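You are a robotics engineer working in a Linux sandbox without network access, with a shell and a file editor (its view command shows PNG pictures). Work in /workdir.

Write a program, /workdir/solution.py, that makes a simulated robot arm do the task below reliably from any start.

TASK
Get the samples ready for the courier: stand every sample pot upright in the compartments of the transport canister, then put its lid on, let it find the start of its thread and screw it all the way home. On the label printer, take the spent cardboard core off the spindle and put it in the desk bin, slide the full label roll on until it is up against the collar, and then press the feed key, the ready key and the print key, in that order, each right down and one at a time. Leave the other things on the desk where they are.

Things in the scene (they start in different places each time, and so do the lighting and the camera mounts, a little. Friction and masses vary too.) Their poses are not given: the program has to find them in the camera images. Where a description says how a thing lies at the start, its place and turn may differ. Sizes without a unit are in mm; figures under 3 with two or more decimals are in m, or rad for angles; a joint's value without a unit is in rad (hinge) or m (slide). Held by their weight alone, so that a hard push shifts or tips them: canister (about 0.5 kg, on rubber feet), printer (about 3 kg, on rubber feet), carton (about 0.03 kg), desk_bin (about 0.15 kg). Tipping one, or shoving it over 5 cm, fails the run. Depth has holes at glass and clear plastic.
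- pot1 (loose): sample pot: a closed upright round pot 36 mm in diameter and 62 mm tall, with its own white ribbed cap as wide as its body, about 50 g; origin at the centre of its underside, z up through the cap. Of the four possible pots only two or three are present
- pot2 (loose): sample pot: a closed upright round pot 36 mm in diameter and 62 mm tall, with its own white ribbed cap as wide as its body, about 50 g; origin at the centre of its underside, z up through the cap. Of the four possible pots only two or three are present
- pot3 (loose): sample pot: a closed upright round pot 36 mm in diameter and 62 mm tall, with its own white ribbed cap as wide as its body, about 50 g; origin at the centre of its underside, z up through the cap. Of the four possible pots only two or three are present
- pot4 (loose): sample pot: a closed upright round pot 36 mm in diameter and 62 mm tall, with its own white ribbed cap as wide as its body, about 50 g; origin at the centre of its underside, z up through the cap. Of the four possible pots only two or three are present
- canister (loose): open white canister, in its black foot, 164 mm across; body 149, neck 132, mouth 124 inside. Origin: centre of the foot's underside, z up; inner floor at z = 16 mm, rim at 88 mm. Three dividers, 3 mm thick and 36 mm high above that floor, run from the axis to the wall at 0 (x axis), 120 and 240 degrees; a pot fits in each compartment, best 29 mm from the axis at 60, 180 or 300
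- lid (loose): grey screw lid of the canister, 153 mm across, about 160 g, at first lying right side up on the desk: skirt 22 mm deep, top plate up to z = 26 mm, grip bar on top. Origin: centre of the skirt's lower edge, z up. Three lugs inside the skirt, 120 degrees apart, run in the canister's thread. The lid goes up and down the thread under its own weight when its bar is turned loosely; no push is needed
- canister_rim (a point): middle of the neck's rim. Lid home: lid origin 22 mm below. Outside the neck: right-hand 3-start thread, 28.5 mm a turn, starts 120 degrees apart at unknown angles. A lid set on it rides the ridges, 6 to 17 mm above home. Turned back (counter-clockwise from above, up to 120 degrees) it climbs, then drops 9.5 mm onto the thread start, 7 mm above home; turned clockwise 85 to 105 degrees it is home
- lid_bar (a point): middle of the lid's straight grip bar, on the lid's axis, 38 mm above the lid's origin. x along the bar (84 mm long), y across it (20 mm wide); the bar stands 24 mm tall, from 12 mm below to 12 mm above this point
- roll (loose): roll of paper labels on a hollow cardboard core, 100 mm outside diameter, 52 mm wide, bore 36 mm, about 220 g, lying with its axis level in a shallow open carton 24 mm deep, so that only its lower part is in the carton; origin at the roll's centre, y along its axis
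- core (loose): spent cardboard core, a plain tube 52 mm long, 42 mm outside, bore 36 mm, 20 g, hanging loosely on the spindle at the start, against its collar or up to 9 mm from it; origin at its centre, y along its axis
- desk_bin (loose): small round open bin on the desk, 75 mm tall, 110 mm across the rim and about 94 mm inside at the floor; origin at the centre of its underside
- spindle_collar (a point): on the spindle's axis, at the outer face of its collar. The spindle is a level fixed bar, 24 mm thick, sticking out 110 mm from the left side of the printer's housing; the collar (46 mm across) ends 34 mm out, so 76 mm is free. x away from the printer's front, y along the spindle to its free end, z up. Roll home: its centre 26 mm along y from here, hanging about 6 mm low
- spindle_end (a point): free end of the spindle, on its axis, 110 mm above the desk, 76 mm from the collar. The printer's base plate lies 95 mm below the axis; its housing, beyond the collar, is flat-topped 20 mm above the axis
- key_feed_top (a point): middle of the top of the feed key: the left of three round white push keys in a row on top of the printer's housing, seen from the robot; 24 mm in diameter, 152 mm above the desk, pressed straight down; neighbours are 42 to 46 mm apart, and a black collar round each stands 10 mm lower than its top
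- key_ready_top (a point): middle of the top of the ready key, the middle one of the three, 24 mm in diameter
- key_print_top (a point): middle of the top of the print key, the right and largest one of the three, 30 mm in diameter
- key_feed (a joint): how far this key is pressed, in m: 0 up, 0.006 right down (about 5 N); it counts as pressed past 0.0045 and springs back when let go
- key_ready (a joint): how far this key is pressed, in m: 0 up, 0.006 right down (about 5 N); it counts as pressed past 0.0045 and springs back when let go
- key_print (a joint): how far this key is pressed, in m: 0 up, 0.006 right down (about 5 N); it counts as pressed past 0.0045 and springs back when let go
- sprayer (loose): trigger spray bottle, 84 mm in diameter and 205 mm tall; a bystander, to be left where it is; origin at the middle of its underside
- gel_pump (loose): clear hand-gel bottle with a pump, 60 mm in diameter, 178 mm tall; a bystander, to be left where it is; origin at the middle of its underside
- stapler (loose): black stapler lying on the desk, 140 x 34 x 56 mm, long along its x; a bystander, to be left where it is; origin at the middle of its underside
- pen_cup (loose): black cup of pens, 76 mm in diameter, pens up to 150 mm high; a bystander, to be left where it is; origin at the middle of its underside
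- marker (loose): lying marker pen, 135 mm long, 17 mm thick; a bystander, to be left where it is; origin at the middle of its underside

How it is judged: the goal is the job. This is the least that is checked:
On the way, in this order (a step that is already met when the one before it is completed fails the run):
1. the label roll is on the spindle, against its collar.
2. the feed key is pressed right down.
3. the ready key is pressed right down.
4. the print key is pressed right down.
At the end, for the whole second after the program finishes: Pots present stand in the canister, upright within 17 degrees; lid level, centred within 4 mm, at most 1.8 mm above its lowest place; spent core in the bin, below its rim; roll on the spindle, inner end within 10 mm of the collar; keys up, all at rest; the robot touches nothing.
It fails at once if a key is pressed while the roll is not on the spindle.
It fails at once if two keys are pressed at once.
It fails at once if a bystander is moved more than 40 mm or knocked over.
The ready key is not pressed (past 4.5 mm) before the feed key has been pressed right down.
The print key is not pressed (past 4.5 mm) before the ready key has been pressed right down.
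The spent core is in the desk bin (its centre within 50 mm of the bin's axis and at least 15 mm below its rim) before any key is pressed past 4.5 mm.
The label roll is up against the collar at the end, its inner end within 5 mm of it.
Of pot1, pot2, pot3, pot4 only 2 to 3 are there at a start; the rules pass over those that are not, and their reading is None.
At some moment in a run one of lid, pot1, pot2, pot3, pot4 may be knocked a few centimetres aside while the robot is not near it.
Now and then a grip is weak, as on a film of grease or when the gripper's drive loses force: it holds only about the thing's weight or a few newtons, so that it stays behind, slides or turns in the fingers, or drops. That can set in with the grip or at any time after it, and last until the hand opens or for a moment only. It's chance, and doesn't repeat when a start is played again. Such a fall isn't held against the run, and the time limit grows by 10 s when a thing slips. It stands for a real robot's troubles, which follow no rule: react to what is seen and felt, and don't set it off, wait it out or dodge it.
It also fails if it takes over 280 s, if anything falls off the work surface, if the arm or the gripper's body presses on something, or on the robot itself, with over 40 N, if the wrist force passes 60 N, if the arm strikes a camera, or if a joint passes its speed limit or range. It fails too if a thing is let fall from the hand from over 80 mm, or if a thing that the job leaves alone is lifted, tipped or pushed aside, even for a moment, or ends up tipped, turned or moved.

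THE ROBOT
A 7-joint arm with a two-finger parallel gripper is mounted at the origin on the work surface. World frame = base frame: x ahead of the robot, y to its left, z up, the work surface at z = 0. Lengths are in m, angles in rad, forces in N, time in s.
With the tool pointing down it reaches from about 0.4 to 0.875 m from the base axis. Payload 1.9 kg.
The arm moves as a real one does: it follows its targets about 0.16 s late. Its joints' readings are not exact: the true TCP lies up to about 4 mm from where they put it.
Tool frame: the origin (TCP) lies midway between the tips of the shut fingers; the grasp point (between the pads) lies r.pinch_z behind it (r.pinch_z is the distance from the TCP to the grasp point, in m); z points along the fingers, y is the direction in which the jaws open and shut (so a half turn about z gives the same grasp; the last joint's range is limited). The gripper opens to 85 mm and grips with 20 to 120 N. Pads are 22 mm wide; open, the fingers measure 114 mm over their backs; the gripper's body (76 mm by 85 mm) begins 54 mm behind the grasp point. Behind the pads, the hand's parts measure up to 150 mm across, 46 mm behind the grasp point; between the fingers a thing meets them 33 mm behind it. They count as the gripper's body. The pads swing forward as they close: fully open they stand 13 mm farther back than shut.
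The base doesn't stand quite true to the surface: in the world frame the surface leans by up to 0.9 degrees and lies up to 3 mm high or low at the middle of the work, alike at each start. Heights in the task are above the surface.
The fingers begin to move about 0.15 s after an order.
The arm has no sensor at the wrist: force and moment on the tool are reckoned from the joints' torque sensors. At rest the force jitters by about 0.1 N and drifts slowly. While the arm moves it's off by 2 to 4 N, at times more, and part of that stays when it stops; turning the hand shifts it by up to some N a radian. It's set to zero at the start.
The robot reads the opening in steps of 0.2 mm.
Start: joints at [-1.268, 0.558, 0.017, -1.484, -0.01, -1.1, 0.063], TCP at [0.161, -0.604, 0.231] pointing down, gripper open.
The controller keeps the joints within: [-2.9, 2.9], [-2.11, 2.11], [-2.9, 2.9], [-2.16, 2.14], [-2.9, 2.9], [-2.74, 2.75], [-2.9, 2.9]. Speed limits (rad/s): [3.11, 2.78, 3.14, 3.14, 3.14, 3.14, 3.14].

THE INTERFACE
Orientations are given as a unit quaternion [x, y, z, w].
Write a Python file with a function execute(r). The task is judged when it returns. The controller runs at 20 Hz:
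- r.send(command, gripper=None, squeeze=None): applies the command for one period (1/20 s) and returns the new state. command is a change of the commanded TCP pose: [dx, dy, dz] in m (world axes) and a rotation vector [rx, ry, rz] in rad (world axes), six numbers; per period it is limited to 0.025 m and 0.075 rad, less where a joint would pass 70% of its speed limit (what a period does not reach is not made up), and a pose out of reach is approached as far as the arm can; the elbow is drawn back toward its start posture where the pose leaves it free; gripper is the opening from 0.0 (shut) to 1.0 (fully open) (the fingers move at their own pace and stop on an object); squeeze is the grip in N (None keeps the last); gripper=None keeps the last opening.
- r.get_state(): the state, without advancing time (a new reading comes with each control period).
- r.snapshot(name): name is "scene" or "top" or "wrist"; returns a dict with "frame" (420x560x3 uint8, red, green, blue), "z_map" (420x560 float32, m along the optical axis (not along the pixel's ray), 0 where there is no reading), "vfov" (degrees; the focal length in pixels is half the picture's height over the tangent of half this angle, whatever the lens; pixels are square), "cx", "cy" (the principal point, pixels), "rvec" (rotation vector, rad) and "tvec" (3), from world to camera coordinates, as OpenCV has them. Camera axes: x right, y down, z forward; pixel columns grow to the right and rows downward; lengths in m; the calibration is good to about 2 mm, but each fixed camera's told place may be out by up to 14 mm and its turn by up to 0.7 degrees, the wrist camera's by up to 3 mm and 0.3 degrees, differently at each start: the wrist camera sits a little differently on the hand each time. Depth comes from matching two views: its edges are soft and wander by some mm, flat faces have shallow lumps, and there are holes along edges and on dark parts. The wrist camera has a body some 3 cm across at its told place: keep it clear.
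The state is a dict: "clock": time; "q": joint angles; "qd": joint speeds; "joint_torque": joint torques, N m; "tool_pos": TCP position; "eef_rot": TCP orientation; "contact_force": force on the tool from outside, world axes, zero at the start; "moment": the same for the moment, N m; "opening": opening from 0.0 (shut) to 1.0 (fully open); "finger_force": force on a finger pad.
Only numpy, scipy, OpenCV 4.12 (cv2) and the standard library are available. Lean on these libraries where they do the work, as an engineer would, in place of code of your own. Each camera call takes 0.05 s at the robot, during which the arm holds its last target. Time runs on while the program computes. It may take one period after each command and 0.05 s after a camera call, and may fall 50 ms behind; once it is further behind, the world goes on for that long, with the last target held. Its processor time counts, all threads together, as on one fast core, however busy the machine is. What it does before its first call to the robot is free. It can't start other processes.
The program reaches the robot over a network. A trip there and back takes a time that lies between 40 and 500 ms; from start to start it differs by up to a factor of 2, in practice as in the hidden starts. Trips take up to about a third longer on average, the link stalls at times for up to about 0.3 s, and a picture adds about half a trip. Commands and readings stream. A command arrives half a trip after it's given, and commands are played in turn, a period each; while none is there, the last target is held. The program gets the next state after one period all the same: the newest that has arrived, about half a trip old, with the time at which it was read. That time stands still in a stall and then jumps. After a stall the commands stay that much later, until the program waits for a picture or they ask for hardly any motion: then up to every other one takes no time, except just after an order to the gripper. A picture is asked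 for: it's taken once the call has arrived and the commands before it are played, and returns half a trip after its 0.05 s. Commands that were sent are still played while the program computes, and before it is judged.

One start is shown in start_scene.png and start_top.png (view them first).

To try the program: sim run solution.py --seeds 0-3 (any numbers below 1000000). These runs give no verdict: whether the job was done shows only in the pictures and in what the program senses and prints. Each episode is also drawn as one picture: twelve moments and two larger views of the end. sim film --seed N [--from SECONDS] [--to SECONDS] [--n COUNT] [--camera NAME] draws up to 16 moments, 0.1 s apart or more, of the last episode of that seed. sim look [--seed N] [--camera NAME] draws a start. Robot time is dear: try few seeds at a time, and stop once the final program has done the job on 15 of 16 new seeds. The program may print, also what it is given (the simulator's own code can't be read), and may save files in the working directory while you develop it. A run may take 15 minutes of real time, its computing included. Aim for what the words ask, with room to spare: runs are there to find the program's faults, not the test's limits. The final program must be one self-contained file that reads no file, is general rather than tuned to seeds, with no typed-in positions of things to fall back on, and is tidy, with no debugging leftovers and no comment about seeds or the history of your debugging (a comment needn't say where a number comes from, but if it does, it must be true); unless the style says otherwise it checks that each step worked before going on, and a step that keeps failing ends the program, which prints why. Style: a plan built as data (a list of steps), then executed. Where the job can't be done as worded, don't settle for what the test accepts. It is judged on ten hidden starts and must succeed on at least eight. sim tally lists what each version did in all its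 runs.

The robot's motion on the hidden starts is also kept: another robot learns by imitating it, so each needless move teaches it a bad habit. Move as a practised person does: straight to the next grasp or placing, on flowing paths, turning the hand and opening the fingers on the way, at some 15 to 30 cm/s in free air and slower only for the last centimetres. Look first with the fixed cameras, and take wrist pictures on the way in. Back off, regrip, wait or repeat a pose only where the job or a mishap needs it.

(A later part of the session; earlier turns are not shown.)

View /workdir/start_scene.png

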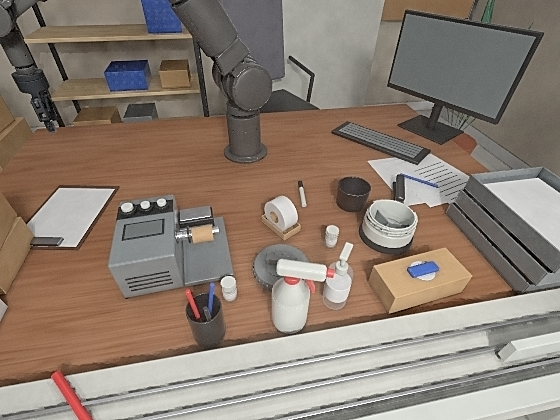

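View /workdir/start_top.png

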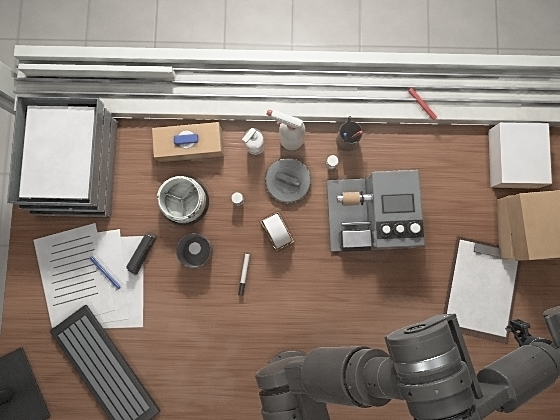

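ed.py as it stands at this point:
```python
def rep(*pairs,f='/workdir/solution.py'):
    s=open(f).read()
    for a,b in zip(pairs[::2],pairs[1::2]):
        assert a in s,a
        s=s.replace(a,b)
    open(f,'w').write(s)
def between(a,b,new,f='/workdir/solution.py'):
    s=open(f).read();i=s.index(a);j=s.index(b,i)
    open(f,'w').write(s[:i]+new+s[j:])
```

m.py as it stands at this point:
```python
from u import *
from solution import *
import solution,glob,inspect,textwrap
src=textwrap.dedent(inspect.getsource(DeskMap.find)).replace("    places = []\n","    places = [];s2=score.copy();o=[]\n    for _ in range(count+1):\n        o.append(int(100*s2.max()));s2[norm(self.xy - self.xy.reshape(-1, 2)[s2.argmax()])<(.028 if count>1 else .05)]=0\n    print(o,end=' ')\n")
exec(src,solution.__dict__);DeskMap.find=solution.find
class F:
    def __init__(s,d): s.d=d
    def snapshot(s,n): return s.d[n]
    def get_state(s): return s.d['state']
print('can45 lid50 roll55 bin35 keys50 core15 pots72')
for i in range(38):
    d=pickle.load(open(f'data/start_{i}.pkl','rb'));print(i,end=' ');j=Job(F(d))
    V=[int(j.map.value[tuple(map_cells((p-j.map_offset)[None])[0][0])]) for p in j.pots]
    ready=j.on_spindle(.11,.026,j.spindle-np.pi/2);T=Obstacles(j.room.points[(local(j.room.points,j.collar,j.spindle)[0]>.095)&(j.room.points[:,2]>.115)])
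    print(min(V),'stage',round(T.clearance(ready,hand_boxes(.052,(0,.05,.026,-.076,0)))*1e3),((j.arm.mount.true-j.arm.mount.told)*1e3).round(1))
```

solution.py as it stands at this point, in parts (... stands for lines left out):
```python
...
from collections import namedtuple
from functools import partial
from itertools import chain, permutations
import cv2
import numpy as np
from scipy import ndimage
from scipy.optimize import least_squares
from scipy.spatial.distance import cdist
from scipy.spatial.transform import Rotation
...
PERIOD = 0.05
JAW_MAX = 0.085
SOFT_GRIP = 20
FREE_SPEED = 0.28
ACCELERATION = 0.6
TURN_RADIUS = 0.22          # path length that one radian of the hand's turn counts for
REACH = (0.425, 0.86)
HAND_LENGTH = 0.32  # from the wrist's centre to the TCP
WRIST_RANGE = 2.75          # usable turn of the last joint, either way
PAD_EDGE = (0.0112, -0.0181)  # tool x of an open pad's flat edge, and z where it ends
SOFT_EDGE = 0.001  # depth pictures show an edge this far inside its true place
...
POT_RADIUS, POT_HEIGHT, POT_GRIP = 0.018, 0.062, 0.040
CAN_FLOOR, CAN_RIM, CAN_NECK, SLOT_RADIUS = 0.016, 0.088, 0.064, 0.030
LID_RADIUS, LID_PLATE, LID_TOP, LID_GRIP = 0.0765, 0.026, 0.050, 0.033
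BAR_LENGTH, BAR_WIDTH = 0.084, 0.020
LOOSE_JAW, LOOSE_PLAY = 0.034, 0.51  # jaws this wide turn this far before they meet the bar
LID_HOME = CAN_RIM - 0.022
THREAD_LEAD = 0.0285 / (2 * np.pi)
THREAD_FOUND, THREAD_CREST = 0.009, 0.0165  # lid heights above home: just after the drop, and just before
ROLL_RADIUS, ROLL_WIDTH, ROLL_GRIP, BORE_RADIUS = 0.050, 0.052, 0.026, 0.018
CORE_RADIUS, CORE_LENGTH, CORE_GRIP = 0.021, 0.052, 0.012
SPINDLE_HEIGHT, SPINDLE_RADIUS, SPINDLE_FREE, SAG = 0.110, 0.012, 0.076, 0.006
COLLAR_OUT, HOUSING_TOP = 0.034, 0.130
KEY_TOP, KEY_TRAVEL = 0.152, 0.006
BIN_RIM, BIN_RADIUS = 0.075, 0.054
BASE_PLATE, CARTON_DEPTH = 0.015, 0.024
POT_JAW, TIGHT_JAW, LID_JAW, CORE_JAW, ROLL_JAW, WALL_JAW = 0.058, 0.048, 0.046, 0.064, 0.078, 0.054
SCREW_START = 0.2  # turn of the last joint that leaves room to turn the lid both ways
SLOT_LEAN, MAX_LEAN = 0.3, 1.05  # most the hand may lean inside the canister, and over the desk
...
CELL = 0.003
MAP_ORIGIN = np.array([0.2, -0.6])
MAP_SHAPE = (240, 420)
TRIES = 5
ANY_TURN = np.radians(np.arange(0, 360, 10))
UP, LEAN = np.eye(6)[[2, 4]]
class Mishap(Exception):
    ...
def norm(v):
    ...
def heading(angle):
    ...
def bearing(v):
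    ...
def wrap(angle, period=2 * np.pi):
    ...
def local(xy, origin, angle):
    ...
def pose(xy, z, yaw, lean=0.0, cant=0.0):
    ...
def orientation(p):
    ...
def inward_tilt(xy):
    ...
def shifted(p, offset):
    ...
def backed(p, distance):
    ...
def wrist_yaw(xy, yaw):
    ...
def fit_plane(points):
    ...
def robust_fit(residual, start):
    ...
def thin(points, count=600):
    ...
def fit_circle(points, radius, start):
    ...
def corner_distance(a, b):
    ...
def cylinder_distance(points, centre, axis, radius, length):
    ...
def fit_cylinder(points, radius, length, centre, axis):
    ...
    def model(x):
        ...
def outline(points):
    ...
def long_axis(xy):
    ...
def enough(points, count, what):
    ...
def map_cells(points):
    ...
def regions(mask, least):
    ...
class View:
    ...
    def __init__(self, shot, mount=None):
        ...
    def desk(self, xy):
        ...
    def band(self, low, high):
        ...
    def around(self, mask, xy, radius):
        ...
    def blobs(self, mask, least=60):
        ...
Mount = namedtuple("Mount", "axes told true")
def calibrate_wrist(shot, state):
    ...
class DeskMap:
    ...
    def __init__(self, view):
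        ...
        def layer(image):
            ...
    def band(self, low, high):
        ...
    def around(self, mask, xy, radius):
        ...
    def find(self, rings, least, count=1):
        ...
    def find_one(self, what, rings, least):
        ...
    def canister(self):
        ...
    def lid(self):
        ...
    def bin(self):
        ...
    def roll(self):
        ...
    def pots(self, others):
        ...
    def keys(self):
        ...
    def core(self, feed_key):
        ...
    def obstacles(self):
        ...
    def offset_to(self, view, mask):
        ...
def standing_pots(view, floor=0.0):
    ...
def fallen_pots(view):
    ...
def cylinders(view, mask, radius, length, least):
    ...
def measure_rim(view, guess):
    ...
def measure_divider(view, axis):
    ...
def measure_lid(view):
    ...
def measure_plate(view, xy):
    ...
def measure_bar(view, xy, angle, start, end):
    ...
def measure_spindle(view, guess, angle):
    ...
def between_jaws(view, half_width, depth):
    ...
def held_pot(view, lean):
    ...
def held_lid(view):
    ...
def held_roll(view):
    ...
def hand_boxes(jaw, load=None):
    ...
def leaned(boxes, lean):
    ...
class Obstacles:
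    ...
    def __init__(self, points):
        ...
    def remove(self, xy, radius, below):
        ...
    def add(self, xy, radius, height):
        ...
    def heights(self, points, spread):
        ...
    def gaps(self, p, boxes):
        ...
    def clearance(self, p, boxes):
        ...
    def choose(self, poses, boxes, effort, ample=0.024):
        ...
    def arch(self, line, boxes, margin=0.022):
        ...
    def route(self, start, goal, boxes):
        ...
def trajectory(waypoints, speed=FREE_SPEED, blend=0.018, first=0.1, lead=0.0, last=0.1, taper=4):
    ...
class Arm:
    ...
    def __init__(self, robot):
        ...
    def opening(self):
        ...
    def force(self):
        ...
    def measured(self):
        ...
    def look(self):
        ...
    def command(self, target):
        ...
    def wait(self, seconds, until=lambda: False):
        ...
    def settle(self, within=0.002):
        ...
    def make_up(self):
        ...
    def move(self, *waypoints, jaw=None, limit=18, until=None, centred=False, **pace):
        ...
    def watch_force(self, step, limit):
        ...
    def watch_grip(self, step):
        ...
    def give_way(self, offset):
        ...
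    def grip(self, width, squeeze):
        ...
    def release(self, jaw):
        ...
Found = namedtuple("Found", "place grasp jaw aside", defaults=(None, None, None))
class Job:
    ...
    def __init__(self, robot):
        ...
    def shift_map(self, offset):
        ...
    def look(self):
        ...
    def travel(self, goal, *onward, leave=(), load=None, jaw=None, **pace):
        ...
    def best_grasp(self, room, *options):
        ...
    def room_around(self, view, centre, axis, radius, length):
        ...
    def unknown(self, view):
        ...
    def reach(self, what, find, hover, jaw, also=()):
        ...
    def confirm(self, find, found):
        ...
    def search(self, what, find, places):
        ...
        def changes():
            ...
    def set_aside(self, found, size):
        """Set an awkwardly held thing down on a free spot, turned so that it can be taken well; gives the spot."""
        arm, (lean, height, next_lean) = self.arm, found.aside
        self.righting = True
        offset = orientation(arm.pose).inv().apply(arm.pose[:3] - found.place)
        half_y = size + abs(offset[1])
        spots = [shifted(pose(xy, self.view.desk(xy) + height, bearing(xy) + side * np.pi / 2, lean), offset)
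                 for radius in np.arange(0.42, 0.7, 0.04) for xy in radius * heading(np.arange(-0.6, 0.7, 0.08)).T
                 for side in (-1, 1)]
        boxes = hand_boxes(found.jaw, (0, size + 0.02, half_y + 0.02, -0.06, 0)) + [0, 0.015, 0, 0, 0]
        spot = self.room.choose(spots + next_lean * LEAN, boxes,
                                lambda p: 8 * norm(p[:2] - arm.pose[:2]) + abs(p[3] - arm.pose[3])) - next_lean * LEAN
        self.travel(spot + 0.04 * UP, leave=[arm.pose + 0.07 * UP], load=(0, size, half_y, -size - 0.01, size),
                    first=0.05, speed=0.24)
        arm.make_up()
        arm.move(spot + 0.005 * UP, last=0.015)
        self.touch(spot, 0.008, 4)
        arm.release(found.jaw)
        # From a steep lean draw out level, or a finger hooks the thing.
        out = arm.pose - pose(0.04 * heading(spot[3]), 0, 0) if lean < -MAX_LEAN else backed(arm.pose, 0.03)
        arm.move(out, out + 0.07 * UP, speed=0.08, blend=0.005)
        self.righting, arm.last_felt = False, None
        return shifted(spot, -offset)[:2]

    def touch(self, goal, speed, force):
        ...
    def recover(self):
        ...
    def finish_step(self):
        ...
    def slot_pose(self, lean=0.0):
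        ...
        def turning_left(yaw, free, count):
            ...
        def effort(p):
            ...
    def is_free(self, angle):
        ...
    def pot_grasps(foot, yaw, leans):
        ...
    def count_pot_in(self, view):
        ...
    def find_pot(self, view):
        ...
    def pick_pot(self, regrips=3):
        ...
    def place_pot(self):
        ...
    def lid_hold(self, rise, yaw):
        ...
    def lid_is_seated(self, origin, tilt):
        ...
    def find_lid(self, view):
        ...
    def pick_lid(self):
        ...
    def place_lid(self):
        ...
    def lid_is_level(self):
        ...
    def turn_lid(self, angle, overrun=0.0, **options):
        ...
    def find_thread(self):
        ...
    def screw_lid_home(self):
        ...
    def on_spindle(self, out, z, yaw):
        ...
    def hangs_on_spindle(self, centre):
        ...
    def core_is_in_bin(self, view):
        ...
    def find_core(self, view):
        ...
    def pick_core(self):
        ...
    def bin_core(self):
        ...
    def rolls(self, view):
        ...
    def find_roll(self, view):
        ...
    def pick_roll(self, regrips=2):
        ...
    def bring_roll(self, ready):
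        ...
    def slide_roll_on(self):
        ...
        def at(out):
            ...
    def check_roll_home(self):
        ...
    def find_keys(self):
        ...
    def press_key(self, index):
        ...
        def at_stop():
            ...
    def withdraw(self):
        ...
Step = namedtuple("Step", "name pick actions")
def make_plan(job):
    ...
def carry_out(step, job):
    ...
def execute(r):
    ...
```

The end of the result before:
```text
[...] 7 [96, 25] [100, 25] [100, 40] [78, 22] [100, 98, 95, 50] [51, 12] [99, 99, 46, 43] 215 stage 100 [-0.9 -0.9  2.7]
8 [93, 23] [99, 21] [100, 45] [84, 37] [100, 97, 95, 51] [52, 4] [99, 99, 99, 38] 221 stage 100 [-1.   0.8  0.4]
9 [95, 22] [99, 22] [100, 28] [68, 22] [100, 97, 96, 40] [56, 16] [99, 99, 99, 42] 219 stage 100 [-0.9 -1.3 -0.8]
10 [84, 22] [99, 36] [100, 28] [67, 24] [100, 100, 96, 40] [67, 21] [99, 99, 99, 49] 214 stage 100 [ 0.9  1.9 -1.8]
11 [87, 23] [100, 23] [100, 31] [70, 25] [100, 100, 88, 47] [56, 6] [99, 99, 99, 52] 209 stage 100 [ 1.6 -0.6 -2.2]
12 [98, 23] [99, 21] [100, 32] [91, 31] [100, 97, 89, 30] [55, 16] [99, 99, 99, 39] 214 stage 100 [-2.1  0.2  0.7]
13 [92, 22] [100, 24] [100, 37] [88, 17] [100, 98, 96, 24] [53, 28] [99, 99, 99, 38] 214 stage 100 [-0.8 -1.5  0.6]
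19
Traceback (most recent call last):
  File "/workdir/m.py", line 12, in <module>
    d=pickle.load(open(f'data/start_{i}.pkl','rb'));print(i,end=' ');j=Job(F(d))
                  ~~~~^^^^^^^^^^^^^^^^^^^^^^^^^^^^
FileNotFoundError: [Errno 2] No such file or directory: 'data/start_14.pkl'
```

```bash
cd /workdir; python3 - <<'E'
from ed import *
rep("for i in range(38):\n    d=pickle.load(open(f'data/start_{i}.pkl','rb'));","for i in sorted(glob.glob('data/w_*')):\n    sh=pickle.load(open(i,'rb'))[1];d=dict(top=sh[0][1],wrist=sh[1][1],state=sh[1][2]);",f='m.py')
rep("np.arange(0.42, 0.7, 0.04) for xy in radius * heading(np.arange(-0.6, 0.7, 0.08)).T","np.arange(0.39, 0.7, 0.04) for xy in radius * heading(np.arange(-0.8, 0.7, 0.08)).T",
'''abs(p[3] - arm.pose[3])) - next_lean * LEAN
''','''abs(p[3] - arm.pose[3]), 0.012)
        if self.room.clearance(spot, boxes) < 0:
            raise Mishap("there is no free spot on the desk")
        spot = spot - next_lean * LEAN
''',"(0, size + 0.02, half_y + 0.02, -0.06, 0)","(0, size + 0.01, half_y + 0.015, -0.04, 0)")
E
python3 m.py
```

```text
can45 lid50 roll55 bin35 keys50 core15 pots72
data/w_-10.pkl [97, 24] [100, 21] [100, 30] [81, 18] [100, 97, 94, 45] [60, 3] [99, 96, 42, 41] 224 stage 100 [-3.4 -0.1 -2.8]
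data/w_-19.pkl [87, 23] [99, 35] [100, 25] [85, 15] [100, 100, 92, 23] [64, 3] [99, 99, 99, 38] 215 stage 100 [-3.1  1.6 -1.6]
data/w_-25.pkl [88, 23] [99, 26] [100, 39] [91, 21] [98, 98, 90, 45] [64, 10] [99, 99, 40, 38] 219 stage 100 [ 0.5 -1.  -0.4]
data/w_-76.pkl [90, 21] [99, 30] [100, 32] [70, 27] [100, 96, 85, 46] [66, 11] [99, 99, 99, 49] 220 stage 100 [-0.6 -0.8 -2.8]
data/w_121.pkl [88, 20] [100, 23] [100, 29] [86, 21] [100, 98, 97, 56] [56, 6] [99, 99, 99, 47] 203 stage 100 [ 0.9  0.3 -1.4]
data/w_127.pkl [87, 24] [99, 26] [100, 25] [88, 25] [98, 96, 84, 16] [65, 4] [99, 99, 99, 41] 204 stage 100 [-1.1 -1.7 -1.8]
data/w_133.pkl [95, 24] [99, 22] [100, 30] [85, 22] [100, 98, 93, 52] [66, 4] [99, 99, 99, 38] 167 stage 100 [ 0.5 -0.4 -3.1]
data/w_136.pkl [94, 22] [99, 25] [100, 34] [89, 18] [100, 100, 98, 34] [63, 1] [99, 99, 99, 39] 222 stage 100 [ 0.5  0.9 -1.6]
data/w_226.pkl [91, 23] [100, 22] [100, 33] [86, 17] [100, 100, 93, 92] [68, 2] [99, 99, 46, 38] 227 stage 100 [ 0.2 -0.3 -0.8]
data/w_241.pkl [96, 24] [99, 22] [100, 36] [81, 28] [98, 96, 93, 10] [68, 10] [99, 99, 38, 38] 218 stage 100 [ 0.5 -1.3 -1.9]
data/w_319.pkl [92, 24] [100, 22] [100, 20] [85, 23] [100, 95, 89, 59] [60, 21] [99, 99, 99, 39] 194 stage 100 [-1.7 -2.6 -1.4]
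data/w_343.pkl [92, 22] [100, 22] [100, 37] [89, 24] [100, 98, 90, 47] [49, 24] [99, 99, 99, 48] 214 stage 100 [ 0.7  0.  -0.3]
data/w_349.pkl [94, 22] [99, 22] [100, 21] [77, 29] [100, 100, 93, 47] [62, 0] [99, 99, 38, 38] 217 stage 100 [-1.1  1.1 -2.3]
data/w_361.pkl [96, 28] [99, 20] [100, 39] [94, 29] [97, 96, 96, 53] [50, 2] [99, 99, 40, 37] 231 stage 78 [-1.4 -0.3 -0.2]
data/w_388.pkl [92, 22] [100, 22] [100, 24] [82, 30] [100, 96, 94, 55] [45, 14] [99, 99, 99, 39] 215 stage 100 [ 0.2  0.  -3. ]
data/w_397.pkl [89, 24] [99, 22] [100, 28] [83, 24] [100, 97, 92, 32] [60, 15] [99, 99, 52, 38] 218 stage 100 [-0.4  0.4 -1.8]
data/w_40.pkl [86, 22] [98, 33] [100, 26] [87, 16] [100, 100, 90, 24] [72, 8] [99, 99, 39, 38] 224 stage 100 [-2.2  0.5 -3.5]
data/w_424.pkl [96, 20] [99, 22] [100, 31] [83, 20] [100, 100, 89, 45] [54, 8] [99, 99, 98, 39] 221 stage 87 [-1.8  0.1 -3.5]
data/w_43.pkl [88, 24] [99, 21] [100, 31] [73, 25] [100, 98, 93, 54] [58, 2] [99, 99, 48, 40] 224 stage 100 [-0.2 -0.5 -0.5]
data/w_445.pkl [96, 22] [99, 21] [100, 20] [71, 14] [98, 96, 93, 44] [60, 5] [99, 99, 40, 39] 227 stage 100 [ 0.5  2.1 -2. ]
data/w_46.pkl [93, 26] [99, 22] [100, 30] [86, 15] [100, 100, 92, 21] [45, 11] [99, 99, 99, 83] 208 stage 100 [-1.4 -2.5 -1.7]
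data/w_67.pkl [90, 23] [99, 23] [100, 37] [85, 19] [100, 98, 95, 20] [55, 7] [99, 99, 99, 44] 156 stage 100 [ 2.  -0.6 -0.5]
data/w_7.pkl [91, 22] [100, 23] [100, 35] [74, 27] [98, 98, 95, 30] [72, 27] [99, 99, 99, 42] 195 stage 100 [-1.5  0.1 -3.1]
data/w_76.pkl [88, 22] [99, 29] [100, 38] [80, 26] [100, 100, 92, 48] [63, 2] [99, 99, 99, 50] 150 stage 100 [-2.6 -1.9 -0.7]
data/w_79.pkl [94, 24] [99, 21] [100, 17] [84, 21] [100, 100, 95, 51] [61, 2] [99, 99, 50, 47] 218 stage 100 [-1.3  1.4 -2.7]
```

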